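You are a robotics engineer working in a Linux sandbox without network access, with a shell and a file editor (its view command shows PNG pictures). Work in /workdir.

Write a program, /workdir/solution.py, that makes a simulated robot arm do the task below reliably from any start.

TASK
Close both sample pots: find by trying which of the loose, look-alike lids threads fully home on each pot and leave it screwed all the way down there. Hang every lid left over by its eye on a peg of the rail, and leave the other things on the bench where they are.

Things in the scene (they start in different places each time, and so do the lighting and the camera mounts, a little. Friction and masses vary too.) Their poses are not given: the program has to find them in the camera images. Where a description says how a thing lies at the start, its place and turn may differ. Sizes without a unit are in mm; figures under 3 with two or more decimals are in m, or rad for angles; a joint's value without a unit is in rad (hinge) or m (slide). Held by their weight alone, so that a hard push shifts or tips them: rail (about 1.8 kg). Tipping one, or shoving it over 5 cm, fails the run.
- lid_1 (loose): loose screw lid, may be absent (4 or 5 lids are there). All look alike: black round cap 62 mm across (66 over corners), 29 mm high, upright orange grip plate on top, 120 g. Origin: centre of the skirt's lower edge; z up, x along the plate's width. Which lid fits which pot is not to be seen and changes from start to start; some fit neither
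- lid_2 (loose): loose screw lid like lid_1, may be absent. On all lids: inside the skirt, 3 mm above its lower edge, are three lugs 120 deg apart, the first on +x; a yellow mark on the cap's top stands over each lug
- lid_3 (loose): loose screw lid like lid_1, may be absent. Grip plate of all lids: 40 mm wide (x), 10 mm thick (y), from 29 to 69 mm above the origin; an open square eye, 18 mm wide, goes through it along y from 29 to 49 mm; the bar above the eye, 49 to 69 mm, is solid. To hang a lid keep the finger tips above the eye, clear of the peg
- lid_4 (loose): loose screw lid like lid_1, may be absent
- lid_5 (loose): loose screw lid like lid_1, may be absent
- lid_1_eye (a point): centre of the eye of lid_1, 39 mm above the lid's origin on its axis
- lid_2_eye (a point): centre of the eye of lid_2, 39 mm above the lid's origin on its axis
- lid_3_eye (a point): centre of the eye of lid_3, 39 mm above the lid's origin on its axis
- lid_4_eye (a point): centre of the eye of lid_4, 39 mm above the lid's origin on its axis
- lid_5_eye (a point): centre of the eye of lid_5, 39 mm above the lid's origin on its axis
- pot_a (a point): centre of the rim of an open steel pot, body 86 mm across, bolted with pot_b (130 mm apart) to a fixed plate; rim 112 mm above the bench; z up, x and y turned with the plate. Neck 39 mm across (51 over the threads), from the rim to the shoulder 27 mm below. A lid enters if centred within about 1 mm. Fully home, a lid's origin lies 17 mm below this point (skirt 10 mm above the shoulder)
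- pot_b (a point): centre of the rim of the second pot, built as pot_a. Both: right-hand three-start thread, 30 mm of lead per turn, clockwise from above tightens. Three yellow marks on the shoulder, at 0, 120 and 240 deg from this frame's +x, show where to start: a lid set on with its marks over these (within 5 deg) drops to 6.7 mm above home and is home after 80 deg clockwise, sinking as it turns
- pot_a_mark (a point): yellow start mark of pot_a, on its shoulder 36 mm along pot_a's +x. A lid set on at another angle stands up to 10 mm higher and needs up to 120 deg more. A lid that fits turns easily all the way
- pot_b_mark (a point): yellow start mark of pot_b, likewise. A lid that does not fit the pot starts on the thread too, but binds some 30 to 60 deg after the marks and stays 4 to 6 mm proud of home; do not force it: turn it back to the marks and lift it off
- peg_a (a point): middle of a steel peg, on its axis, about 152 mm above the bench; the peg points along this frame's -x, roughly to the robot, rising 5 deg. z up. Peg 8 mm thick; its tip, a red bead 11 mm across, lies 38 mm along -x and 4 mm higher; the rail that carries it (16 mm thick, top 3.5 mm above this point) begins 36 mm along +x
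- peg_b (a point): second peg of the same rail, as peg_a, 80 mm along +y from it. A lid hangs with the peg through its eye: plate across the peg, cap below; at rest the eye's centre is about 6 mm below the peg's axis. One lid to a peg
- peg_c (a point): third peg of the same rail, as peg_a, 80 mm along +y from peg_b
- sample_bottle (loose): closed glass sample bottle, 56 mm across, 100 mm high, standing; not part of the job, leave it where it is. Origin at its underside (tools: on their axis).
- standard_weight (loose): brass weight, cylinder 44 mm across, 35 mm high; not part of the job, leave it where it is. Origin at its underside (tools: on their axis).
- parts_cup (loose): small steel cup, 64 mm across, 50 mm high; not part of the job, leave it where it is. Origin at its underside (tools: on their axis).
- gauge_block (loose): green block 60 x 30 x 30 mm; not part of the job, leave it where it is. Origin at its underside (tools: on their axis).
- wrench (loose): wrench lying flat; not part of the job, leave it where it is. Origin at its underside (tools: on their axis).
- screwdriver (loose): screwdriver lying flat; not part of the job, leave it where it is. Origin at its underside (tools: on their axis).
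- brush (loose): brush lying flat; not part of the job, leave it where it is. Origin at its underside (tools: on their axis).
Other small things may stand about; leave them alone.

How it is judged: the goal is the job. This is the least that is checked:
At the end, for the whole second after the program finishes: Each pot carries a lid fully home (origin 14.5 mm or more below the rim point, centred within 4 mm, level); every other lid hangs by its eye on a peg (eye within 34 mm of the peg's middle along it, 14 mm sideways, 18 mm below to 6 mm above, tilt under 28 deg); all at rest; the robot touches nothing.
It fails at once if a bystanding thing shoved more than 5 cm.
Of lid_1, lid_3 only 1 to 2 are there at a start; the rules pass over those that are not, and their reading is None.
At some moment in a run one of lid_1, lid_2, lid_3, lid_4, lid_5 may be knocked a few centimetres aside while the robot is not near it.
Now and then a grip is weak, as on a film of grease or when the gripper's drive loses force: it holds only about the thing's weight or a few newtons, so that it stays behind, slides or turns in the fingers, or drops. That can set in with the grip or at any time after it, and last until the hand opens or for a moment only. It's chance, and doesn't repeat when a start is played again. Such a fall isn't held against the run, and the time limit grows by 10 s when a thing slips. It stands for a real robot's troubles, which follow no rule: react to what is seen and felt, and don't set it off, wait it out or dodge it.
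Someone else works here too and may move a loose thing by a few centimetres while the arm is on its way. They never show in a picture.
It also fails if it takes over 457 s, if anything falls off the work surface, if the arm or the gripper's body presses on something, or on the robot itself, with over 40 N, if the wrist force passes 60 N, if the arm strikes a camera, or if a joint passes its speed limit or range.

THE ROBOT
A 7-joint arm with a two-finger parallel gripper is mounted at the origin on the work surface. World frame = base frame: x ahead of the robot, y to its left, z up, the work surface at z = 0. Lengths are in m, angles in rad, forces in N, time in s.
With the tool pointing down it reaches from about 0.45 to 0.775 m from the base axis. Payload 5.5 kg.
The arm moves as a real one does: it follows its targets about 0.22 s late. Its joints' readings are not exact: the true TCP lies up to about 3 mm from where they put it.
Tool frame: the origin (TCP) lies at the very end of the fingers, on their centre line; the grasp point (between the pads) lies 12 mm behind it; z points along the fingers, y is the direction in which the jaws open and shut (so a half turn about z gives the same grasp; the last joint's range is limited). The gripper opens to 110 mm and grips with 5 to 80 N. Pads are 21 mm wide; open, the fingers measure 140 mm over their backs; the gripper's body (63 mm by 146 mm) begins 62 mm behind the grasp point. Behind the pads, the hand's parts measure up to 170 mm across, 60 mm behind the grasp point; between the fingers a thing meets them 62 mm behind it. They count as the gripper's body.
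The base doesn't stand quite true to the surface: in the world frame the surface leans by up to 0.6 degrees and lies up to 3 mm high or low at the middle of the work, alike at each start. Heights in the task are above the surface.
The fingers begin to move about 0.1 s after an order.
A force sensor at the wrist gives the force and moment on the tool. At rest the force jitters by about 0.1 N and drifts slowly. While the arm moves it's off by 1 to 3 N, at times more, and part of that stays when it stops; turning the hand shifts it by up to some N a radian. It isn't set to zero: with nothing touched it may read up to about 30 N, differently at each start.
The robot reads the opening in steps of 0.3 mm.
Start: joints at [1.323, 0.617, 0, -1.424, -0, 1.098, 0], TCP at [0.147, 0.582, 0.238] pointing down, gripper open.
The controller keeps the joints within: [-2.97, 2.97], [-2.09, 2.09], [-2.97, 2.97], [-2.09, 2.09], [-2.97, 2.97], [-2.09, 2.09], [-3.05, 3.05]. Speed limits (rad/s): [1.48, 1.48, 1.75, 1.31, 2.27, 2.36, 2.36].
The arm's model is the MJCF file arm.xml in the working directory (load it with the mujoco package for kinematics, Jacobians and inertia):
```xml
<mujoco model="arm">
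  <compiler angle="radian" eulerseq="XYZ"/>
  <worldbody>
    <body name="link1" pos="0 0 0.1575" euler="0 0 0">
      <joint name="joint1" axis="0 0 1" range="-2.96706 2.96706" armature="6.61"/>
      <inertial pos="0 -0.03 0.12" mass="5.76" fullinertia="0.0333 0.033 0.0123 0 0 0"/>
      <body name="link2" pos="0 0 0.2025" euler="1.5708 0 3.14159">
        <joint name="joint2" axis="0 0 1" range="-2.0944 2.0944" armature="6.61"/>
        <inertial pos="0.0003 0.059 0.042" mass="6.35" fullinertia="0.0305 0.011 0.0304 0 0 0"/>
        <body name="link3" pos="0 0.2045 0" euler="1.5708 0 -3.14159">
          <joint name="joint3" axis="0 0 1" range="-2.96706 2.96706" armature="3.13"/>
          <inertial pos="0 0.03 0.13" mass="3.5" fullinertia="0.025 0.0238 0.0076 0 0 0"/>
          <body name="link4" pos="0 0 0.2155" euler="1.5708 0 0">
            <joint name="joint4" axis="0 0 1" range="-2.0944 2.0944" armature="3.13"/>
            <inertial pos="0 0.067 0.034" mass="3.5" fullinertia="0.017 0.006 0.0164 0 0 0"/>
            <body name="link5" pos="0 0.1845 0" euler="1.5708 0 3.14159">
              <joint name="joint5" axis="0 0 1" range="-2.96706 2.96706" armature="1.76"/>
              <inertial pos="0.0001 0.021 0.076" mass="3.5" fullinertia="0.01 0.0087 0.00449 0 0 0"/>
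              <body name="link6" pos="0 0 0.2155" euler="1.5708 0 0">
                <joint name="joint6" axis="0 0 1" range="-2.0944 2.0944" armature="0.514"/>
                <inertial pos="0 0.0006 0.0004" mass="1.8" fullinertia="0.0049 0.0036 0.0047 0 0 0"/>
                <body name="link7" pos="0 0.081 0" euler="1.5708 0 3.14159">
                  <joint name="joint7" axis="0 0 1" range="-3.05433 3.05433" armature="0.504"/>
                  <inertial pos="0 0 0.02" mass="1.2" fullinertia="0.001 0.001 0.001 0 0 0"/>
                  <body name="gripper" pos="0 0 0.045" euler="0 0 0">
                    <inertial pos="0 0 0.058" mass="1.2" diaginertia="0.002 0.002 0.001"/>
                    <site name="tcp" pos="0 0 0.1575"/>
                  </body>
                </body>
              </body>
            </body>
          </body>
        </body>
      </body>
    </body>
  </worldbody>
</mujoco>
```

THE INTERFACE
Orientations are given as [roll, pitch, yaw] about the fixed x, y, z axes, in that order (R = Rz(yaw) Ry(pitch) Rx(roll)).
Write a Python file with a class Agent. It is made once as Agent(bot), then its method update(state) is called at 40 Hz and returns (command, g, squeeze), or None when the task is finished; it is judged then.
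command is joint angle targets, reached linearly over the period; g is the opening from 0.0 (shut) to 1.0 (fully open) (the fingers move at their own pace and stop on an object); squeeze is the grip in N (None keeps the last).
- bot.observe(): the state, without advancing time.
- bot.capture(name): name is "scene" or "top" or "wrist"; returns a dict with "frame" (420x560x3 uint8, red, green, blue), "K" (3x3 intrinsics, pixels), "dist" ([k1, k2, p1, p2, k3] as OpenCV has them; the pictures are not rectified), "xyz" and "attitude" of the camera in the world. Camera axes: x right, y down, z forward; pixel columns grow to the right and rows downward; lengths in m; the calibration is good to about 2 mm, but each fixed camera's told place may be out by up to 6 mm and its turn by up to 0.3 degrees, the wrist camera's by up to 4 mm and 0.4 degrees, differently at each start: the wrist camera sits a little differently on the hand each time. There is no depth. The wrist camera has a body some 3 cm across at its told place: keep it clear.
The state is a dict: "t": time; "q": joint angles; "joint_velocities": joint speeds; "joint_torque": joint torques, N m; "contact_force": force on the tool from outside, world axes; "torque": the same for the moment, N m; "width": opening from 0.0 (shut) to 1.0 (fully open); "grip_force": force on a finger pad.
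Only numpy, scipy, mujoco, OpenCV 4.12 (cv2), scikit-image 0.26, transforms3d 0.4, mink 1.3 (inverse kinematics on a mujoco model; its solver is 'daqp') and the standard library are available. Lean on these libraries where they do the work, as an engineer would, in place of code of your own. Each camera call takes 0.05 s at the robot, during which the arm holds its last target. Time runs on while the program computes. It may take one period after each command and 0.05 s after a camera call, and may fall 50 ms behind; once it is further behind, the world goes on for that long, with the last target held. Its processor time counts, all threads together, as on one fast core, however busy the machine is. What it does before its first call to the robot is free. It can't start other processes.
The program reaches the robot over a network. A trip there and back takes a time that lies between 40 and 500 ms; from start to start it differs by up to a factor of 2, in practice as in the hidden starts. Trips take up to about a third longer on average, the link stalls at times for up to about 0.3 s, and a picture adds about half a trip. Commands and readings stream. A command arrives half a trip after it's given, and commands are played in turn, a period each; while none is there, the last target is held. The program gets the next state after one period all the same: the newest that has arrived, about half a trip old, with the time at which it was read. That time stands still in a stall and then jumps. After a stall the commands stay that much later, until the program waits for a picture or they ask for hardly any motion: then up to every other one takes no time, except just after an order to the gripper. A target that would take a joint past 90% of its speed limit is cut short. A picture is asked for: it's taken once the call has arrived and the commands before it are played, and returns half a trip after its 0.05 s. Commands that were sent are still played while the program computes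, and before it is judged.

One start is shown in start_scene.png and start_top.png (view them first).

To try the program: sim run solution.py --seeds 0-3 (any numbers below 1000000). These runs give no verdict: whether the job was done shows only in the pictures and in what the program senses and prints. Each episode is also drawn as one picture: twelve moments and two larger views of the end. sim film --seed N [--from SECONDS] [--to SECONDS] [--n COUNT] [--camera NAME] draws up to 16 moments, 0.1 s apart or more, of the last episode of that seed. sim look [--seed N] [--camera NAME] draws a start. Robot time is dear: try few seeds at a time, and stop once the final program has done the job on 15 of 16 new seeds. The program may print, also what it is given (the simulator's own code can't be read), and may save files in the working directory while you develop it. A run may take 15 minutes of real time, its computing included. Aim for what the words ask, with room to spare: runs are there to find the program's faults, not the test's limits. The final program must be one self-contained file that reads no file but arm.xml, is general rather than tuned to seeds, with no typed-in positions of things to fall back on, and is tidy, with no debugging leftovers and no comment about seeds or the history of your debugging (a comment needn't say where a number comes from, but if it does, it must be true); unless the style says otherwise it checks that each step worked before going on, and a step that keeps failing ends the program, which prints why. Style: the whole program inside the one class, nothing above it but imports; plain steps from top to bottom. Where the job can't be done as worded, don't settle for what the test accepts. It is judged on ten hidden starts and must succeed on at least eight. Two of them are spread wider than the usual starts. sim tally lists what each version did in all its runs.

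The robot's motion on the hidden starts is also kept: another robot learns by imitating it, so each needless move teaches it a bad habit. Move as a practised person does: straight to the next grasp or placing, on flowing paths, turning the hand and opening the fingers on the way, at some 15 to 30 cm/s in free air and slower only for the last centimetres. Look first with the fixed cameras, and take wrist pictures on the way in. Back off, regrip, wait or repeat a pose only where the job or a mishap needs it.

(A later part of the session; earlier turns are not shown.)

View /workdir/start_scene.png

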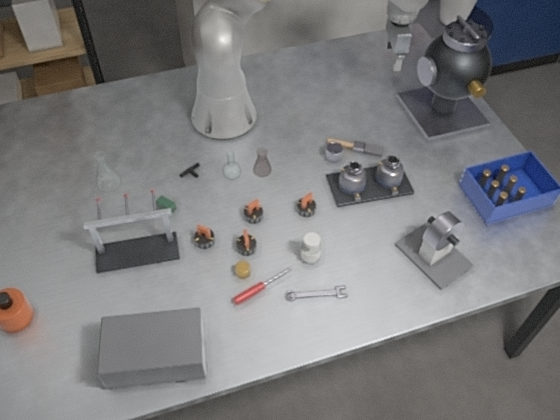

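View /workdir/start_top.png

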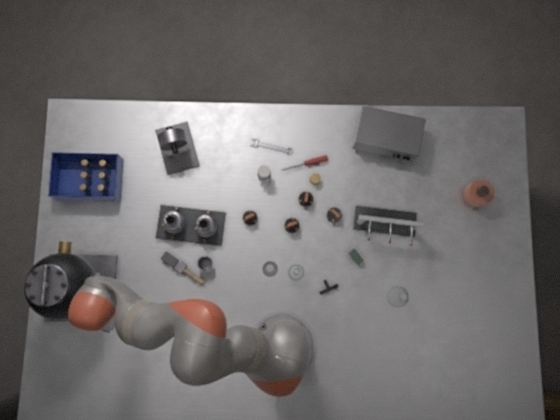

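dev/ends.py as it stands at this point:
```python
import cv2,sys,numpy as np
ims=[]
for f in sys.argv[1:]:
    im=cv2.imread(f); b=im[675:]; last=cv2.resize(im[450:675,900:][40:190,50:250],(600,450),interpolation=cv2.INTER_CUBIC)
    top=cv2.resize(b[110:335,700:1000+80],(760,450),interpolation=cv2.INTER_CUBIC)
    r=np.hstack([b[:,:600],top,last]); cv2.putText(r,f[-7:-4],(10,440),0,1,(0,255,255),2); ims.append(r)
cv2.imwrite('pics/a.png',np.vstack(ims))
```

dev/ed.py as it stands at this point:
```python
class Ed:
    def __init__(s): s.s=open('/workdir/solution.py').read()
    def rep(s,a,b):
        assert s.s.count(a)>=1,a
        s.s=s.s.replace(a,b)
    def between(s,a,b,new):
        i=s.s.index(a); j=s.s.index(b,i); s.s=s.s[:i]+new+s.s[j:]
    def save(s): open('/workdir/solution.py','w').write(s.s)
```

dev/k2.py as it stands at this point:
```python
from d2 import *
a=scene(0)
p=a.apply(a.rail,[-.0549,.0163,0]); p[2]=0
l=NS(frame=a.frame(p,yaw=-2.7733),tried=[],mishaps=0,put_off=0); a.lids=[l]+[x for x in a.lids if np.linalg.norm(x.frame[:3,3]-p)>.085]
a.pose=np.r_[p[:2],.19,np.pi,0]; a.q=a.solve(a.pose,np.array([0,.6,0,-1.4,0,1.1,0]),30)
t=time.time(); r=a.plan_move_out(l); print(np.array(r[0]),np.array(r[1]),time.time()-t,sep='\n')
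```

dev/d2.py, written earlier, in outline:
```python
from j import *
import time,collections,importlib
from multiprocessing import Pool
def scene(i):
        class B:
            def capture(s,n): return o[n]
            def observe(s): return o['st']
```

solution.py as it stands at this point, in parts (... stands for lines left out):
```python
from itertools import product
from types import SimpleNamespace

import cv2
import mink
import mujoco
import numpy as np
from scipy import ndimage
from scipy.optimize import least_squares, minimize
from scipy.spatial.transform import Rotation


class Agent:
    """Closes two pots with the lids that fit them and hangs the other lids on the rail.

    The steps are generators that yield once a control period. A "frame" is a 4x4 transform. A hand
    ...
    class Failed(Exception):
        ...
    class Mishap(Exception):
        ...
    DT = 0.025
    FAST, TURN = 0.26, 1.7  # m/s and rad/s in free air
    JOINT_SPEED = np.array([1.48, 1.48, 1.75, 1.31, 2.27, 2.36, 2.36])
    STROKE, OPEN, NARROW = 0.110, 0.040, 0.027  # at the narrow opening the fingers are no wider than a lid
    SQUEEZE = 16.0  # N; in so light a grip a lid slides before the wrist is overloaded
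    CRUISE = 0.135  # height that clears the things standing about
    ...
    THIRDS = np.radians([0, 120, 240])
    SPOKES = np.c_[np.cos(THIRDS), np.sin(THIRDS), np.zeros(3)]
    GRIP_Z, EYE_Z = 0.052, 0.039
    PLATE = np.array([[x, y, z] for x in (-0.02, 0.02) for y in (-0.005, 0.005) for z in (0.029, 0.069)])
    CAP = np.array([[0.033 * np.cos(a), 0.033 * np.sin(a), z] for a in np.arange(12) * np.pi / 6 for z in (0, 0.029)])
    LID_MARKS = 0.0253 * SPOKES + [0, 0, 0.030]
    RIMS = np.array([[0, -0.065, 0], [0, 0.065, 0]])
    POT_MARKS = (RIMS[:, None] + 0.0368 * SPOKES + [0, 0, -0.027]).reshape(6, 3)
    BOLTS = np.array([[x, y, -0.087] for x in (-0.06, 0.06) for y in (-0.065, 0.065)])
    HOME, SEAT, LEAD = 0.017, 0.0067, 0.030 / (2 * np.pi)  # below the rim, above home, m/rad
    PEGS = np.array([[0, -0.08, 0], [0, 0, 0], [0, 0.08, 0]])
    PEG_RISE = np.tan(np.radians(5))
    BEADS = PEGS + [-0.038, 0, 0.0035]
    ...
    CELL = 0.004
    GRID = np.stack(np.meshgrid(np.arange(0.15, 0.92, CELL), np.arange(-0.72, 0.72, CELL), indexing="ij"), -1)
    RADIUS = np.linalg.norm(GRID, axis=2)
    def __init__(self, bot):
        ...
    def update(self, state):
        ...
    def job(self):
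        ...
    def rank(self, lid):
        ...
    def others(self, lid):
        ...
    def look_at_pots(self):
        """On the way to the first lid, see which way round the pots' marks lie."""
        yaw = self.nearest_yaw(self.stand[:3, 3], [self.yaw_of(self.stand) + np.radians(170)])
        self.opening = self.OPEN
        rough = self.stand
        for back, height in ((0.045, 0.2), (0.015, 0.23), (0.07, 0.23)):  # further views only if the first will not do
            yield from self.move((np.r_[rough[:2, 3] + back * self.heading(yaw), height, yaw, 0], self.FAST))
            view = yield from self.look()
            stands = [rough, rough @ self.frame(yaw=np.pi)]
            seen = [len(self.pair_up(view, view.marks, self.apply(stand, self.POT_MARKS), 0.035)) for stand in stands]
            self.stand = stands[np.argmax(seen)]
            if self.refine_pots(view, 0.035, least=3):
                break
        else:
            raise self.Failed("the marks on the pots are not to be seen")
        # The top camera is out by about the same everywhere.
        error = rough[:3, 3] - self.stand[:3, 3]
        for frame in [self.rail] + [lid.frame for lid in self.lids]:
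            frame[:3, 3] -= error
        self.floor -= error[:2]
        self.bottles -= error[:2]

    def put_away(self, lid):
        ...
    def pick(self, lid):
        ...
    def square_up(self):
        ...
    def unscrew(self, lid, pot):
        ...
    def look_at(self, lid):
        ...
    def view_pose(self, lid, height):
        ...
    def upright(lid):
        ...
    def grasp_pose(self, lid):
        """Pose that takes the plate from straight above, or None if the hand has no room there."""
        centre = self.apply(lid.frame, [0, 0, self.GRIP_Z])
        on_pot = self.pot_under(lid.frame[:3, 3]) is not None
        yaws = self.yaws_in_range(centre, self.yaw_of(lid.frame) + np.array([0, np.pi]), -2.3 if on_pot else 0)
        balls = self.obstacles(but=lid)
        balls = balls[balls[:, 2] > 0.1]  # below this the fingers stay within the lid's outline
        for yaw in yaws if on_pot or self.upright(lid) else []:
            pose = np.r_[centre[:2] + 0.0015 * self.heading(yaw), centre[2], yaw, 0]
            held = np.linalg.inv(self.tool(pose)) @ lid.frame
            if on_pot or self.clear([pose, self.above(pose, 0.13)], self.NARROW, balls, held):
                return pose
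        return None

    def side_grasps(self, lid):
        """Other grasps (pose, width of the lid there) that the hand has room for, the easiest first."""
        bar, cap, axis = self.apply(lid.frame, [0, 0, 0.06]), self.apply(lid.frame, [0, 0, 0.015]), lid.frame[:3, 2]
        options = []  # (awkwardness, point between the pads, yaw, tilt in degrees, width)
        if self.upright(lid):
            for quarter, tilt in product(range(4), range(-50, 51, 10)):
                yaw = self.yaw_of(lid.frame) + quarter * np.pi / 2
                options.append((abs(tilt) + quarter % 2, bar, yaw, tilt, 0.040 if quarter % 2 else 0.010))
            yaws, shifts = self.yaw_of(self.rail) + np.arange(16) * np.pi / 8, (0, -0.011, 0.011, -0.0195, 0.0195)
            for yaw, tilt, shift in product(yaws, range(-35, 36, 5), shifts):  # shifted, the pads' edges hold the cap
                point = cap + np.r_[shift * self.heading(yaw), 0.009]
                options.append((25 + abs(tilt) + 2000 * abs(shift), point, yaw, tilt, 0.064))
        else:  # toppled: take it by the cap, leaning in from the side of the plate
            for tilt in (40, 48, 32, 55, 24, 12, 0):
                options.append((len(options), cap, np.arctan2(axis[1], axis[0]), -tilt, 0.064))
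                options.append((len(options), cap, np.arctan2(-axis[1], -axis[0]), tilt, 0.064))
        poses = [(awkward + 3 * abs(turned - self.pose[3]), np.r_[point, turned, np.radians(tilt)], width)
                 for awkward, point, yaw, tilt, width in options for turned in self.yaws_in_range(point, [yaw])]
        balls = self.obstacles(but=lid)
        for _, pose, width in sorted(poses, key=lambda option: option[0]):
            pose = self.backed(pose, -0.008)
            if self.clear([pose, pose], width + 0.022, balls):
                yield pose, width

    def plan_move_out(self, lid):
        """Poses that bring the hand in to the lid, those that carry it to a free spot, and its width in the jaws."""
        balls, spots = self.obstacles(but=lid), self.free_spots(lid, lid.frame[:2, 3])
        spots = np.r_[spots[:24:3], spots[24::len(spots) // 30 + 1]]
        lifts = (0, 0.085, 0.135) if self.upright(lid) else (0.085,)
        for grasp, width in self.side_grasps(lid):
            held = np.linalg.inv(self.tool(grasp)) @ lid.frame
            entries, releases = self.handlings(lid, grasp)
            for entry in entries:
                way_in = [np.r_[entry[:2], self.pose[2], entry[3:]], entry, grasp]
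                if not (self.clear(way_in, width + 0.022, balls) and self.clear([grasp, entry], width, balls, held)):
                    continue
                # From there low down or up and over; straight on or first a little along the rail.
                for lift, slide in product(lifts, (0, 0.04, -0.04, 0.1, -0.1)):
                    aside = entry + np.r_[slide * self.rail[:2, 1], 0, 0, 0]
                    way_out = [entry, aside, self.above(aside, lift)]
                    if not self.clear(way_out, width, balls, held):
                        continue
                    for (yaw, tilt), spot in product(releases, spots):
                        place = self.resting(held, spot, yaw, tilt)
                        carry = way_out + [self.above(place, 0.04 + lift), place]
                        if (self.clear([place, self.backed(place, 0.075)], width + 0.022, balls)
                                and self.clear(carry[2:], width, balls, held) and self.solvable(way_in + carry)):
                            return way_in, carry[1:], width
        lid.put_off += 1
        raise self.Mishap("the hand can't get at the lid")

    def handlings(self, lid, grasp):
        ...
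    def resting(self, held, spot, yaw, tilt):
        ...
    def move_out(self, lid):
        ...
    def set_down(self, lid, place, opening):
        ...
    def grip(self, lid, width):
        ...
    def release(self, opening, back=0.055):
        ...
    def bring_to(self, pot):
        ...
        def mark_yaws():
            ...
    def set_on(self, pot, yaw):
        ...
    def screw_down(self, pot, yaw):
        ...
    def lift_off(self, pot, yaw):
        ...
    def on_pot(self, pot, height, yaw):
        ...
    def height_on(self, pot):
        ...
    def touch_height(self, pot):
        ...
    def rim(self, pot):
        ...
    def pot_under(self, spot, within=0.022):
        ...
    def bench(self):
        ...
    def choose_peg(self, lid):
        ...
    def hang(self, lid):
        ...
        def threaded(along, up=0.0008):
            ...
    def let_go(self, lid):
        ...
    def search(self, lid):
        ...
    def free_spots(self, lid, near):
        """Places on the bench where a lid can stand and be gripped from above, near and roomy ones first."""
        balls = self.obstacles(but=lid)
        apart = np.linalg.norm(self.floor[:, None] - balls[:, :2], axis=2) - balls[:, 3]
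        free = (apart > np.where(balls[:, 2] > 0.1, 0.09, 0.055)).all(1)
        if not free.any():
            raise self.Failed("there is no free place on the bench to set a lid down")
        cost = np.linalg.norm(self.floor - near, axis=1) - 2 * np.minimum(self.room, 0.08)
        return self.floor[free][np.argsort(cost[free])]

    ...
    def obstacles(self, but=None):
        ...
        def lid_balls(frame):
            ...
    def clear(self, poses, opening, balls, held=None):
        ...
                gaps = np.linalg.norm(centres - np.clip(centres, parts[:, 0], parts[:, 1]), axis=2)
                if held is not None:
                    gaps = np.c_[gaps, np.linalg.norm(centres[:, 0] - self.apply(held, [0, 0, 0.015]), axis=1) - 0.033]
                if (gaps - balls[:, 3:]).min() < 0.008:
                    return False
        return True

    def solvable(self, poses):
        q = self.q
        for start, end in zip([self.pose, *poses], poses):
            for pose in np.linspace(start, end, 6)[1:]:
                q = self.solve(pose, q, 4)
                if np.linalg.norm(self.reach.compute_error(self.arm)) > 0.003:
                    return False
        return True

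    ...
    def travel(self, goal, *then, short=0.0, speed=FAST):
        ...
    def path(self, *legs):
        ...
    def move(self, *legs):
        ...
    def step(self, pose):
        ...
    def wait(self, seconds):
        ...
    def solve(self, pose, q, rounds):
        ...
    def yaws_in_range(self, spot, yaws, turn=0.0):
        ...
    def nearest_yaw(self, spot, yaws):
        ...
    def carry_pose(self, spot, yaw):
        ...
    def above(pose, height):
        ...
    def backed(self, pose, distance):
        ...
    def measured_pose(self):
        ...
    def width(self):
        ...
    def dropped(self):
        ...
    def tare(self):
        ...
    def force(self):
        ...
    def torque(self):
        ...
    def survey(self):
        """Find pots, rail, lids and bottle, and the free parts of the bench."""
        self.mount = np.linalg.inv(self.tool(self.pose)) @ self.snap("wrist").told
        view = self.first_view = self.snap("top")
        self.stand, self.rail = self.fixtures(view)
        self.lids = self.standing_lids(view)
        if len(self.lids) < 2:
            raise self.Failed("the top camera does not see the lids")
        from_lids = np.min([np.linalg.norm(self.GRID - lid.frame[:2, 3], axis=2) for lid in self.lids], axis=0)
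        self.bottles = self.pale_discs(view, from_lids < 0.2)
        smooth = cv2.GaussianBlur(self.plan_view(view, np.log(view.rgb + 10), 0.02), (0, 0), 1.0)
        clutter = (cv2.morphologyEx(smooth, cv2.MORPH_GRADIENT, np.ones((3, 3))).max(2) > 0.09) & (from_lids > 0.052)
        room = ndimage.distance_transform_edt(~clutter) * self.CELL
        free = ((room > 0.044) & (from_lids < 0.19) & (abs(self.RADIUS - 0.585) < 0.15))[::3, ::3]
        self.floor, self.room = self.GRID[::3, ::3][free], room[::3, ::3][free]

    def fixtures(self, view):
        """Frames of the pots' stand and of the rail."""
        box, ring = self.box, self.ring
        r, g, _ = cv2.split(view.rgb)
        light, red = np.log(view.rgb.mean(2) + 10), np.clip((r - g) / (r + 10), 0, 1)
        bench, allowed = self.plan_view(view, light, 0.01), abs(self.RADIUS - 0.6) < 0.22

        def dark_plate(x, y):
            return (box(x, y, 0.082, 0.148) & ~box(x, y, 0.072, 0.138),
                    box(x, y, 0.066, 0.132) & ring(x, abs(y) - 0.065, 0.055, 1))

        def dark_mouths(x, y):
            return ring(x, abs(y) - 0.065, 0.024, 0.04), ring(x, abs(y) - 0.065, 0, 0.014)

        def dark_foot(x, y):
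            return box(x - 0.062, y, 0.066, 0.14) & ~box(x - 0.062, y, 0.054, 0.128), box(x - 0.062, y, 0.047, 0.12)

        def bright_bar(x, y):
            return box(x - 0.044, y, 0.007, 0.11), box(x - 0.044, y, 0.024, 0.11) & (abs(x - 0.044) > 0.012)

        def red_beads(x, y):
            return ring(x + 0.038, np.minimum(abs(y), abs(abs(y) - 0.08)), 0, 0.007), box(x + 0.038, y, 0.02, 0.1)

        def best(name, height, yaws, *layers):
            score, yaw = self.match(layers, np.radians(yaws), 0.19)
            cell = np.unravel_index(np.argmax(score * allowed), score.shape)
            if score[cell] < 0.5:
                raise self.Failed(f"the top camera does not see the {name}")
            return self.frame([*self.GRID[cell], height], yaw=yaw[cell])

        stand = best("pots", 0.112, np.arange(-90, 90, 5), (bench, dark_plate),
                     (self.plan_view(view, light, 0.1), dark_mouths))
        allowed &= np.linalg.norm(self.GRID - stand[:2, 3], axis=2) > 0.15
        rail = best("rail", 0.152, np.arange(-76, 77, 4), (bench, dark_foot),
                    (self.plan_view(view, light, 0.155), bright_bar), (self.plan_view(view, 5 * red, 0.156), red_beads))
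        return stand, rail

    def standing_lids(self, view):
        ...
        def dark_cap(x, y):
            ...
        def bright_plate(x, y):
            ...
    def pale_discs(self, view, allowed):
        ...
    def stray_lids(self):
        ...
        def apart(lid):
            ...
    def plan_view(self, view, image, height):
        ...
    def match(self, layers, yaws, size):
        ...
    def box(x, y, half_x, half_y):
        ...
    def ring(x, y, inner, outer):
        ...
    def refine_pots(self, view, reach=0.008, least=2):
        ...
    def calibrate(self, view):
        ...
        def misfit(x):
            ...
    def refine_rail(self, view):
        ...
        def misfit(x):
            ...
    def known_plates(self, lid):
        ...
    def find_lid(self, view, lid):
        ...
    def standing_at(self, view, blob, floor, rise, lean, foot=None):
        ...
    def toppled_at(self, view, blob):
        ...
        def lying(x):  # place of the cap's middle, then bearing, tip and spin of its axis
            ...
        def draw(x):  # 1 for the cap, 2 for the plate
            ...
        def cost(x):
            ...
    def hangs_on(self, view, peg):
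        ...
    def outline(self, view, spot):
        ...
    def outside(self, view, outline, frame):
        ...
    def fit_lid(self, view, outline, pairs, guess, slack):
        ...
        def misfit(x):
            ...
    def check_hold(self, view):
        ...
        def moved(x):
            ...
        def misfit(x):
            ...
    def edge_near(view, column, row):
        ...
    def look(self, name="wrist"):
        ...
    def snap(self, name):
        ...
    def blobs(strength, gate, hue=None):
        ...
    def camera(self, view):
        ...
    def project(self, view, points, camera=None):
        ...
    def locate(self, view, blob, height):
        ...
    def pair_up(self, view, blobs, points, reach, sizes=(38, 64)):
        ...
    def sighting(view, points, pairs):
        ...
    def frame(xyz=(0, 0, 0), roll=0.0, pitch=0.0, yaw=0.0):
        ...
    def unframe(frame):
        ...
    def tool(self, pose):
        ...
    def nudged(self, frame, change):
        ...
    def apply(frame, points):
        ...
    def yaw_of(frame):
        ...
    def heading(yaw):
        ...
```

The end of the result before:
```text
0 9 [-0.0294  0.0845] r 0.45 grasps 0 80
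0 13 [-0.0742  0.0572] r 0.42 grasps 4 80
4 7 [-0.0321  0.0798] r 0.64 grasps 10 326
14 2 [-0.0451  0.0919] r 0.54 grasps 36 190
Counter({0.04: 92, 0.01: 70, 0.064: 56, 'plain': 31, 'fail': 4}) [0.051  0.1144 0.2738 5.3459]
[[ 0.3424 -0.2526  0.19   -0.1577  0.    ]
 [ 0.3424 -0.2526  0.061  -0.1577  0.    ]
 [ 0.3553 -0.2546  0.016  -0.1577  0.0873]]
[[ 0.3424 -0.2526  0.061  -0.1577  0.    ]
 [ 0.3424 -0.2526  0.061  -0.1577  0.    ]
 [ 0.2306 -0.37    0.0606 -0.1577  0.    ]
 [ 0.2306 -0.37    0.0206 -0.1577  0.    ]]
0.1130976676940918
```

```bash
cd /workdir && awk 'length>120{print NR": "$0}' solution.py; sim run solution.py --seeds 105,108,109,110 | tee dev/o.txt; python dev/ends.py $(grep -o '/workdir/pics/film[^ ]*' dev/o.txt); sim film --seed 105 --from 7 --to 19 --n 16
```

View /workdir/pics/a.png

```text
seed 105: ran (88.23 s, 1.14 s of it while the program computed)
  peaks (forces smoothed over 0.04 s; joint_speed as a share of its limit): {'wrist_N': 25.91, 'joint_speed': 0.71}; upsets: ['lid_2 was moved 29 mm at 5.9 s', 'lid_3 knocked at 31.1 s']
  printed:
    61 s: the lid slipped out of the fingers
    Done: both pots are closed and the other lids hang on the rail.
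seed 108: ran (135.63 s, 0.93 s of it while the program computed)
  peaks (forces smoothed over 0.04 s; joint_speed as a share of its limit): {'wrist_N': 29.67, 'joint_speed': 0.74}; upsets: ['lid_1 was moved 27 mm at 6.8 s', 'lid_3 knocked at 57.6 s']
  printed:
    Done: both pots are closed and the other lids hang on the rail.
seed 109: ran (99.77 s, 0.92 s of it while the program computed)
  peaks (forces smoothed over 0.04 s; joint_speed as a share of its limit): {'wrist_N': 28.04, 'joint_speed': 0.82}
  printed:
    Done: both pots are closed and the other lids hang on the rail.
seed 110: ran (124.59 s, 0.9 s of it while the program computed)
  peaks (forces smoothed over 0.04 s; joint_speed as a share of its limit): {'wrist_N': 32.33, 'joint_speed': 0.69}; upsets: ['lid_3 knocked at 52.2 s']
  printed:
    Done: both pots are closed and the other lids hang on the rail.
seed 105 drawn, picture: /workdir/pics/film_80_105.png
seed 108 drawn, picture: /workdir/pics/film_80_108.png
seed 109 drawn, picture: /workdir/pics/film_80_109.png
seed 110 drawn, picture: /workdir/pics/film_80_110.png
4 run
picture: /workdir/pics/part_8_105.png
```

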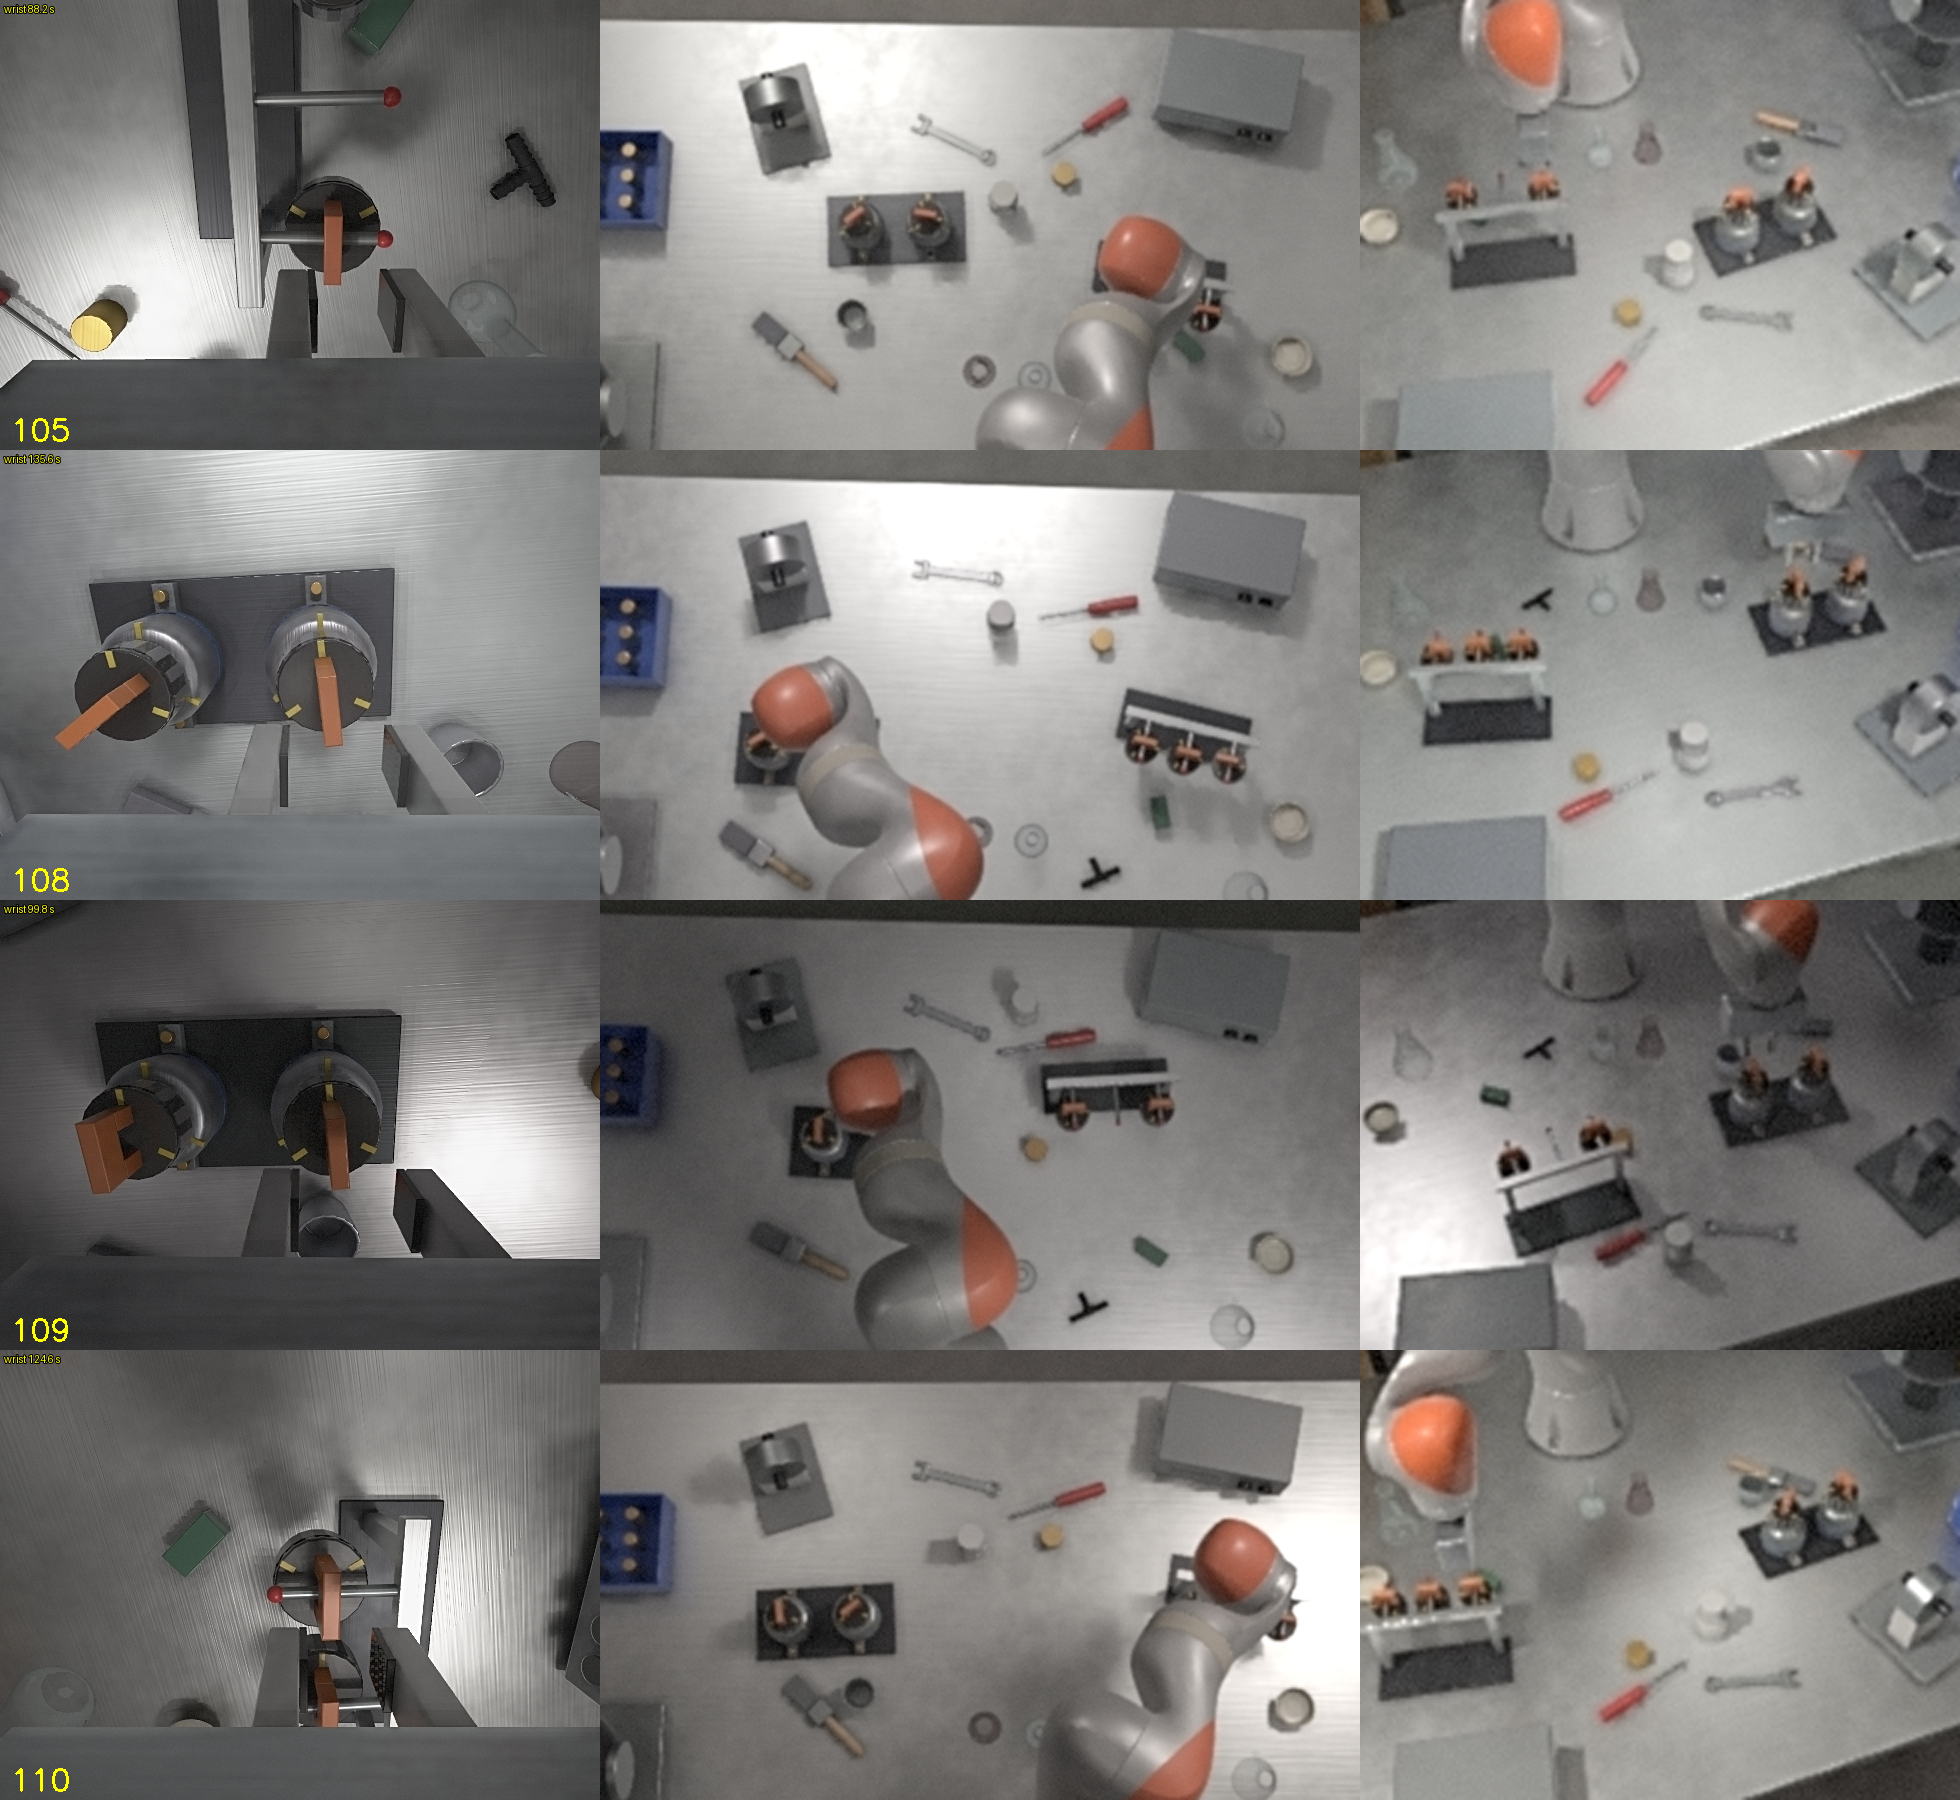

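```bash
cd /workdir && sim film --seed 105 --from 0 --to 88 --n 2 --camera top; sim film --seed 105 --from 8 --to 15 --n 12 --camera wrist
```

```bash
cd /workdir && python -c "
import cv2,glob,numpy as np
f=sorted(glob.glob('pics/part_*_105.png'),key=lambda s:int(s.split('_')[1]))
print(f)
a=cv2.imread(f[-2]); b=cv2.imread(f[-1]); print(a.shape,b.shape)
cv2.imwrite('pics/a.png',np.vstack([cv2.resize(a,(1200,a.shape[0]*1200//a.shape[1])),cv2.resize(b,(1200,b.shape[0]*1200//b.shape[1]))]))"
```

View /workdir/pics/a.png

```text
picture: /workdir/pics/part_9_105.png
picture: /workdir/pics/part_10_105.png
```

```text
['pics/part_8_105.png', 'pics/part_9_105.png', 'pics/part_10_105.png']
(450, 1200, 3) (675, 1200, 3)
```

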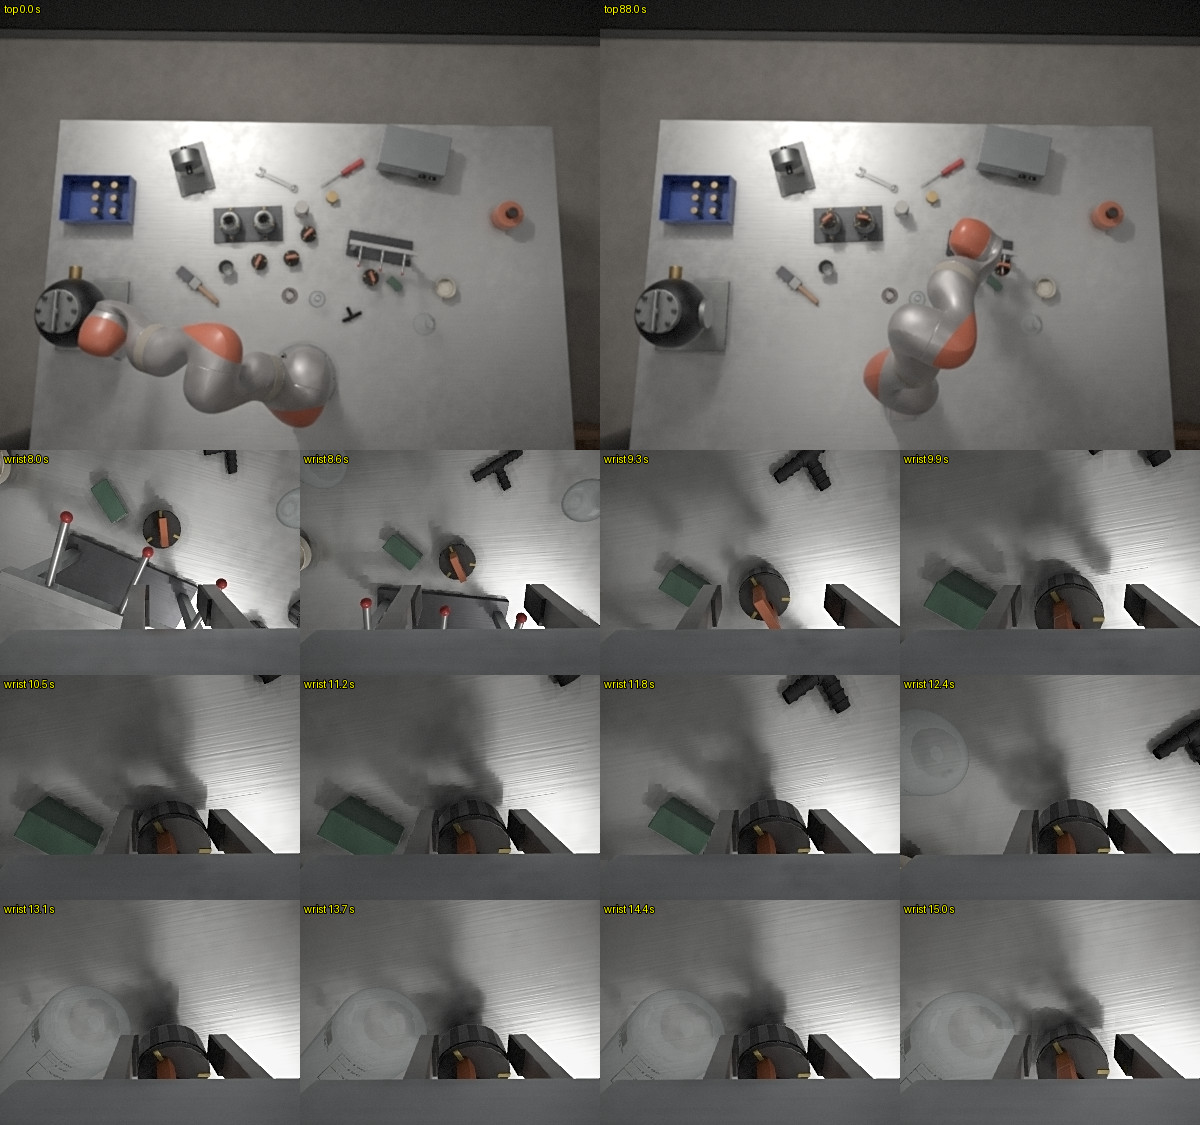

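```bash
cd /workdir/dev && python - <<'E'
from ed import Ed
e=Ed(); R=e.rep
R("from scipy.spatial.transform","from scipy.spatial.distance import cdist\nfrom scipy.spatial.transform")
e.between("        room = ndimage.distance_transform_edt","    def fixtures","""        self.clutter = self.GRID[clutter & (from_lids < 0.3)]
        floor = self.GRID[::3, ::3][((from_lids < 0.19) & (abs(self.RADIUS - 0.585) < 0.15))[::3, ::3]]
        self.floor = floor[self.room(floor) > 0.044]

""")
R("np.minimum(self.room, 0.08)","np.minimum(self.room(self.floor), 0.08)")
R("        self.floor -= error[:2]\n        self.bottles -= error[:2]\n","        for spots in (self.floor, self.clutter, self.bottles):\n            spots -= error[:2]\n")
R("    def solvable(self",'''    def room(self, spots):
        """Distance of each spot on the bench from the nearest clutter that the top camera saw."""
        return cdist(spots, self.clutter).min(1)

    def room_beside(self, pose, back):
        """Room under the two sides of the hand, this far behind the finger tips."""
        return self.room(self.apply(self.tool(pose), [[0, -0.048, -back], [0, 0.048, -back]])[:, :2]).min()

    def solvable(self''')
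R("""                        if (self.clear([place, self.backed(place, 0.075)], width + 0.022, balls)
""","""                        if (self.room_beside(place, 0.08) > 0.03
                                and self.clear([place, self.backed(place, 0.075)], width + 0.022, balls)
""")
e.between("        balls = self.obstacles(but=lid)\n        for _, pose, width in sorted(poses","    def plan_move_out","""        balls, cramped = self.obstacles(but=lid), []
        for _, pose, width in sorted(poses, key=lambda option: option[0]):
            pose = self.backed(pose, -0.008)
            if self.clear([pose, pose], width + 0.022, balls):
                if width > 0.05 and self.room_beside(pose, 0) < 0.01:  # a finger might land on something
                    cramped.append((pose, width))
                else:
                    yield pose, width
        yield from cramped

""")
e.save()
E
export OMP_NUM_THREADS=1; python d2.py; python k2.py
```

```text
0 2 [-0.0563  0.0951] r 0.42 grasps 27 90
0 3 [-0.0327  0.1158] r 0.44 grasps 15 90
0 9 [-0.0294  0.0845] r 0.45 grasps 0 90
0 13 [-0.0742  0.0572] r 0.42 grasps 4 90
4 7 [-0.0321  0.0798] r 0.64 grasps 10 336
14 2 [-0.0451  0.0919] r 0.54 grasps 36 199
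14 3 [-0.0588  0.0991] r 0.53 grasps 55 208
Counter({0.04: 95, 0.01: 71, 0.064: 49, 'plain': 31, 'fail': 7}) [0.0644 0.1564 0.4767 4.5061]
[[ 0.3424 -0.2526  0.19   -0.1577  0.    ]
 [ 0.3424 -0.2526  0.061  -0.1577  0.    ]
 [ 0.3553 -0.2546  0.016  -0.1577  0.0873]]
[[ 0.3424 -0.2526  0.061  -0.1577  0.    ]
 [ 0.3424 -0.2526  0.061  -0.1577  0.    ]
 [ 0.2306 -0.37    0.0606 -0.1577  0.    ]
 [ 0.2306 -0.37    0.0206 -0.1577  0.    ]]
0.13994169235229492
```

```bash
cd /workdir/dev && cat > k3.py <<'E'
from d2 import *
a=scene(0); v=a.first_view
im=a.plan_view(v,v.rgb,0.02); im=cv2.resize(np.clip((im-np.median(im))*2+140,0,255).astype(np.uint8),None,fx=6,fy=6,interpolation=cv2.INTER_CUBIC)
px=lambda p:(int((p[1]+.72)/.004*6+3),int((p[0]-.15)/.004*6+3))
for p in a.clutter: cv2.circle(im,px(p),1,(255,0,0),-1)
for p in a.floor: cv2.circle(im,px(p),3,(0,200,0),-1)
cv2.circle(im,px((.23,-.37)),8,(0,0,255),2)
save('a.png',im[:900,200:1500])
E
python k3.py
```

View /workdir/pics/a.png

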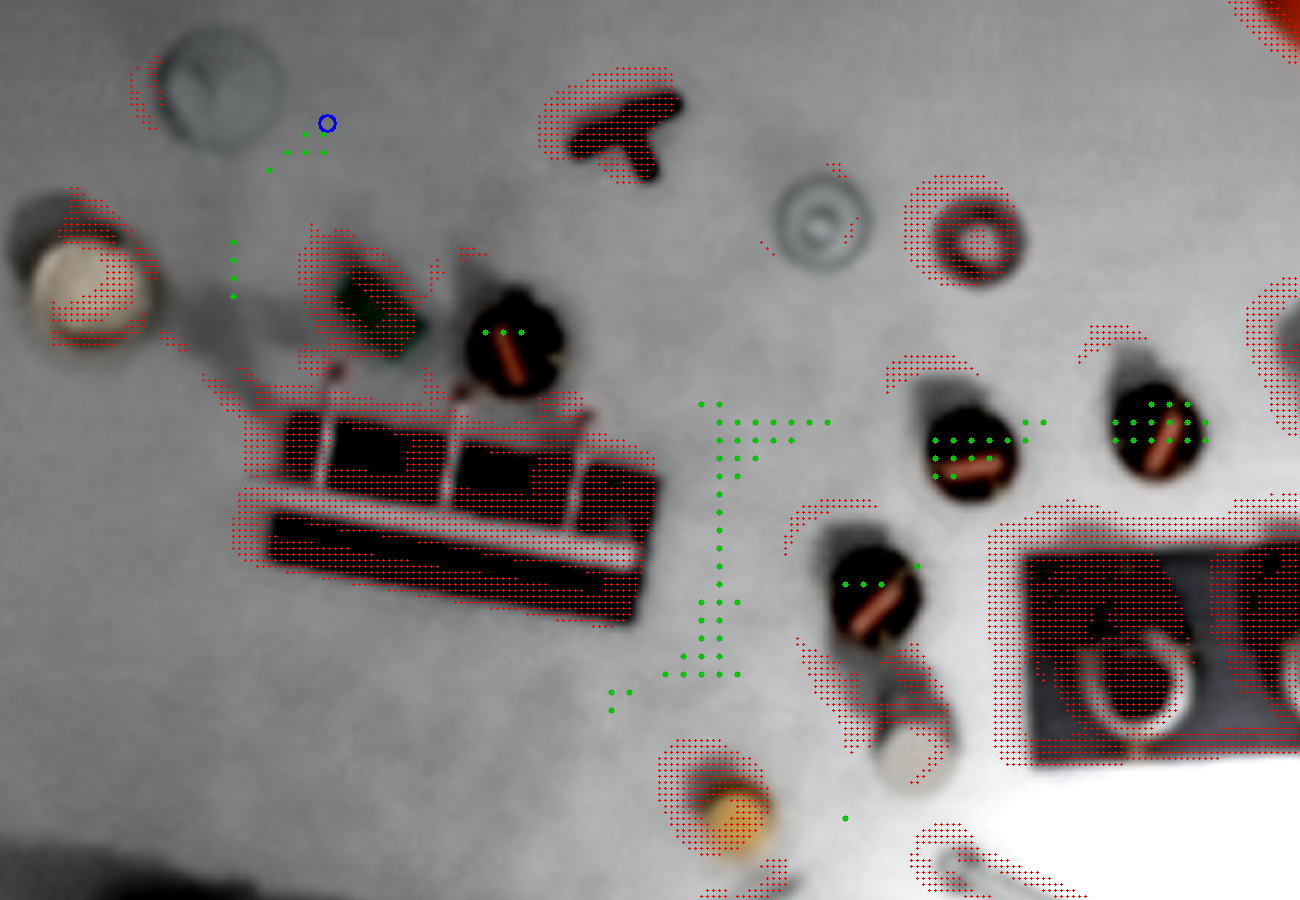

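```bash
cd /workdir/dev && python - <<'E'
from ed import Ed
e=Ed(); R=e.rep
e.between("        clutter = (cv2.morph","        self.floor = floor[","""        edges = cv2.morphologyEx(smooth, cv2.MORPH_GRADIENT, np.ones((3, 3))).max(2)
        clutter = edges > np.where(from_lids < 0.085, 0.09, 0.06)  # glass is faint, but lids cast shadows
        self.clutter = self.GRID[clutter & (from_lids > 0.052) & (from_lids < 0.3)]
        floor = self.GRID[::3, ::3][((from_lids < 0.15) & (abs(self.RADIUS - 0.585) < 0.15))[::3, ::3]]
""")
e.save()
E
export OMP_NUM_THREADS=1; python d2.py; python k2.py; python k3.py; python - <<'E'
from d2 import *
o=[]
for i in range(1,25):
    a=scene(i); a.survey(); o.append((len(a.floor),min(len(a.free_spots(l,[0,0])) for l in a.lids)))
print(o)
E
```

View /workdir/pics/a.png

```text
4 7 [-0.0321  0.0798] r 0.64 grasps 10 280
0 0 [-0.0549  0.0163] r 0.45 grasps 3 63
0 2 [-0.0563  0.0951] r 0.42 grasps 27 63
0 3 [-0.0327  0.1158] r 0.44 grasps 15 63
0 8 [-0.0557  0.0121] r 0.46 grasps 5 63
0 9 [-0.0294  0.0845] r 0.45 grasps 0 63
0 13 [-0.0742  0.0572] r 0.42 grasps 4 63
0 14 [-0.0572  0.0011] r 0.46 grasps 5 63
17 2 [-0.0692  0.0667] r 0.55 grasps 12 170
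17 5 [-0.0974  0.0562] r 0.53 grasps 23 177
17 7 [-0.0667  0.0561] r 0.55 grasps 26 177
14 0 [-0.0402  0.0066] r 0.56 grasps 11 189
14 1 [-0.0381  0.0739] r 0.55 grasps 26 185
14 2 [-0.0451  0.0919] r 0.54 grasps 36 185
14 3 [-0.0588  0.0991] r 0.53 grasps 55 194
14 4 [-0.0534  0.0967] r 0.54 grasps 48 189
14 5 [-0.0635 -0.0251] r 0.55 grasps 41 188
14 6 [-0.0301 -0.0083] r 0.57 grasps 15 195
14 7 [-0.0358  0.0523] r 0.56 grasps 14 187
Counter({0.04: 94, 0.01: 67, 0.064: 42, 'plain': 31, 'fail': 19}) [0.064  0.2611 0.6365 4.3812]
[(128, 20), (423, 95), (374, 179), (311, 131), (312, 158), (291, 85), (250, 105), (287, 55), (137, 27), (276, 73), (240, 86), (579, 177), (150, 77), (173, 14), (377, 150), (305, 94), (154, 9), (152, 27), (385, 151), (331, 138), (186, 50), (354, 167), (110, 17), (158, 41)]
Traceback (most recent call last):
  File "/workdir/dev/k2.py", line 6, in <module>
    t=time.time(); r=a.plan_move_out(l); print(np.array(r[0]),np.array(r[1]),time.time()-t,sep='\n')
                     ~~~~~~~~~~~~~~~^^^
  File "/workdir/solution.py", line 295, in plan_move_out
    raise self.Mishap("the hand can't get at the lid")
solution.Agent.Mishap: the hand can't get at the lid
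```

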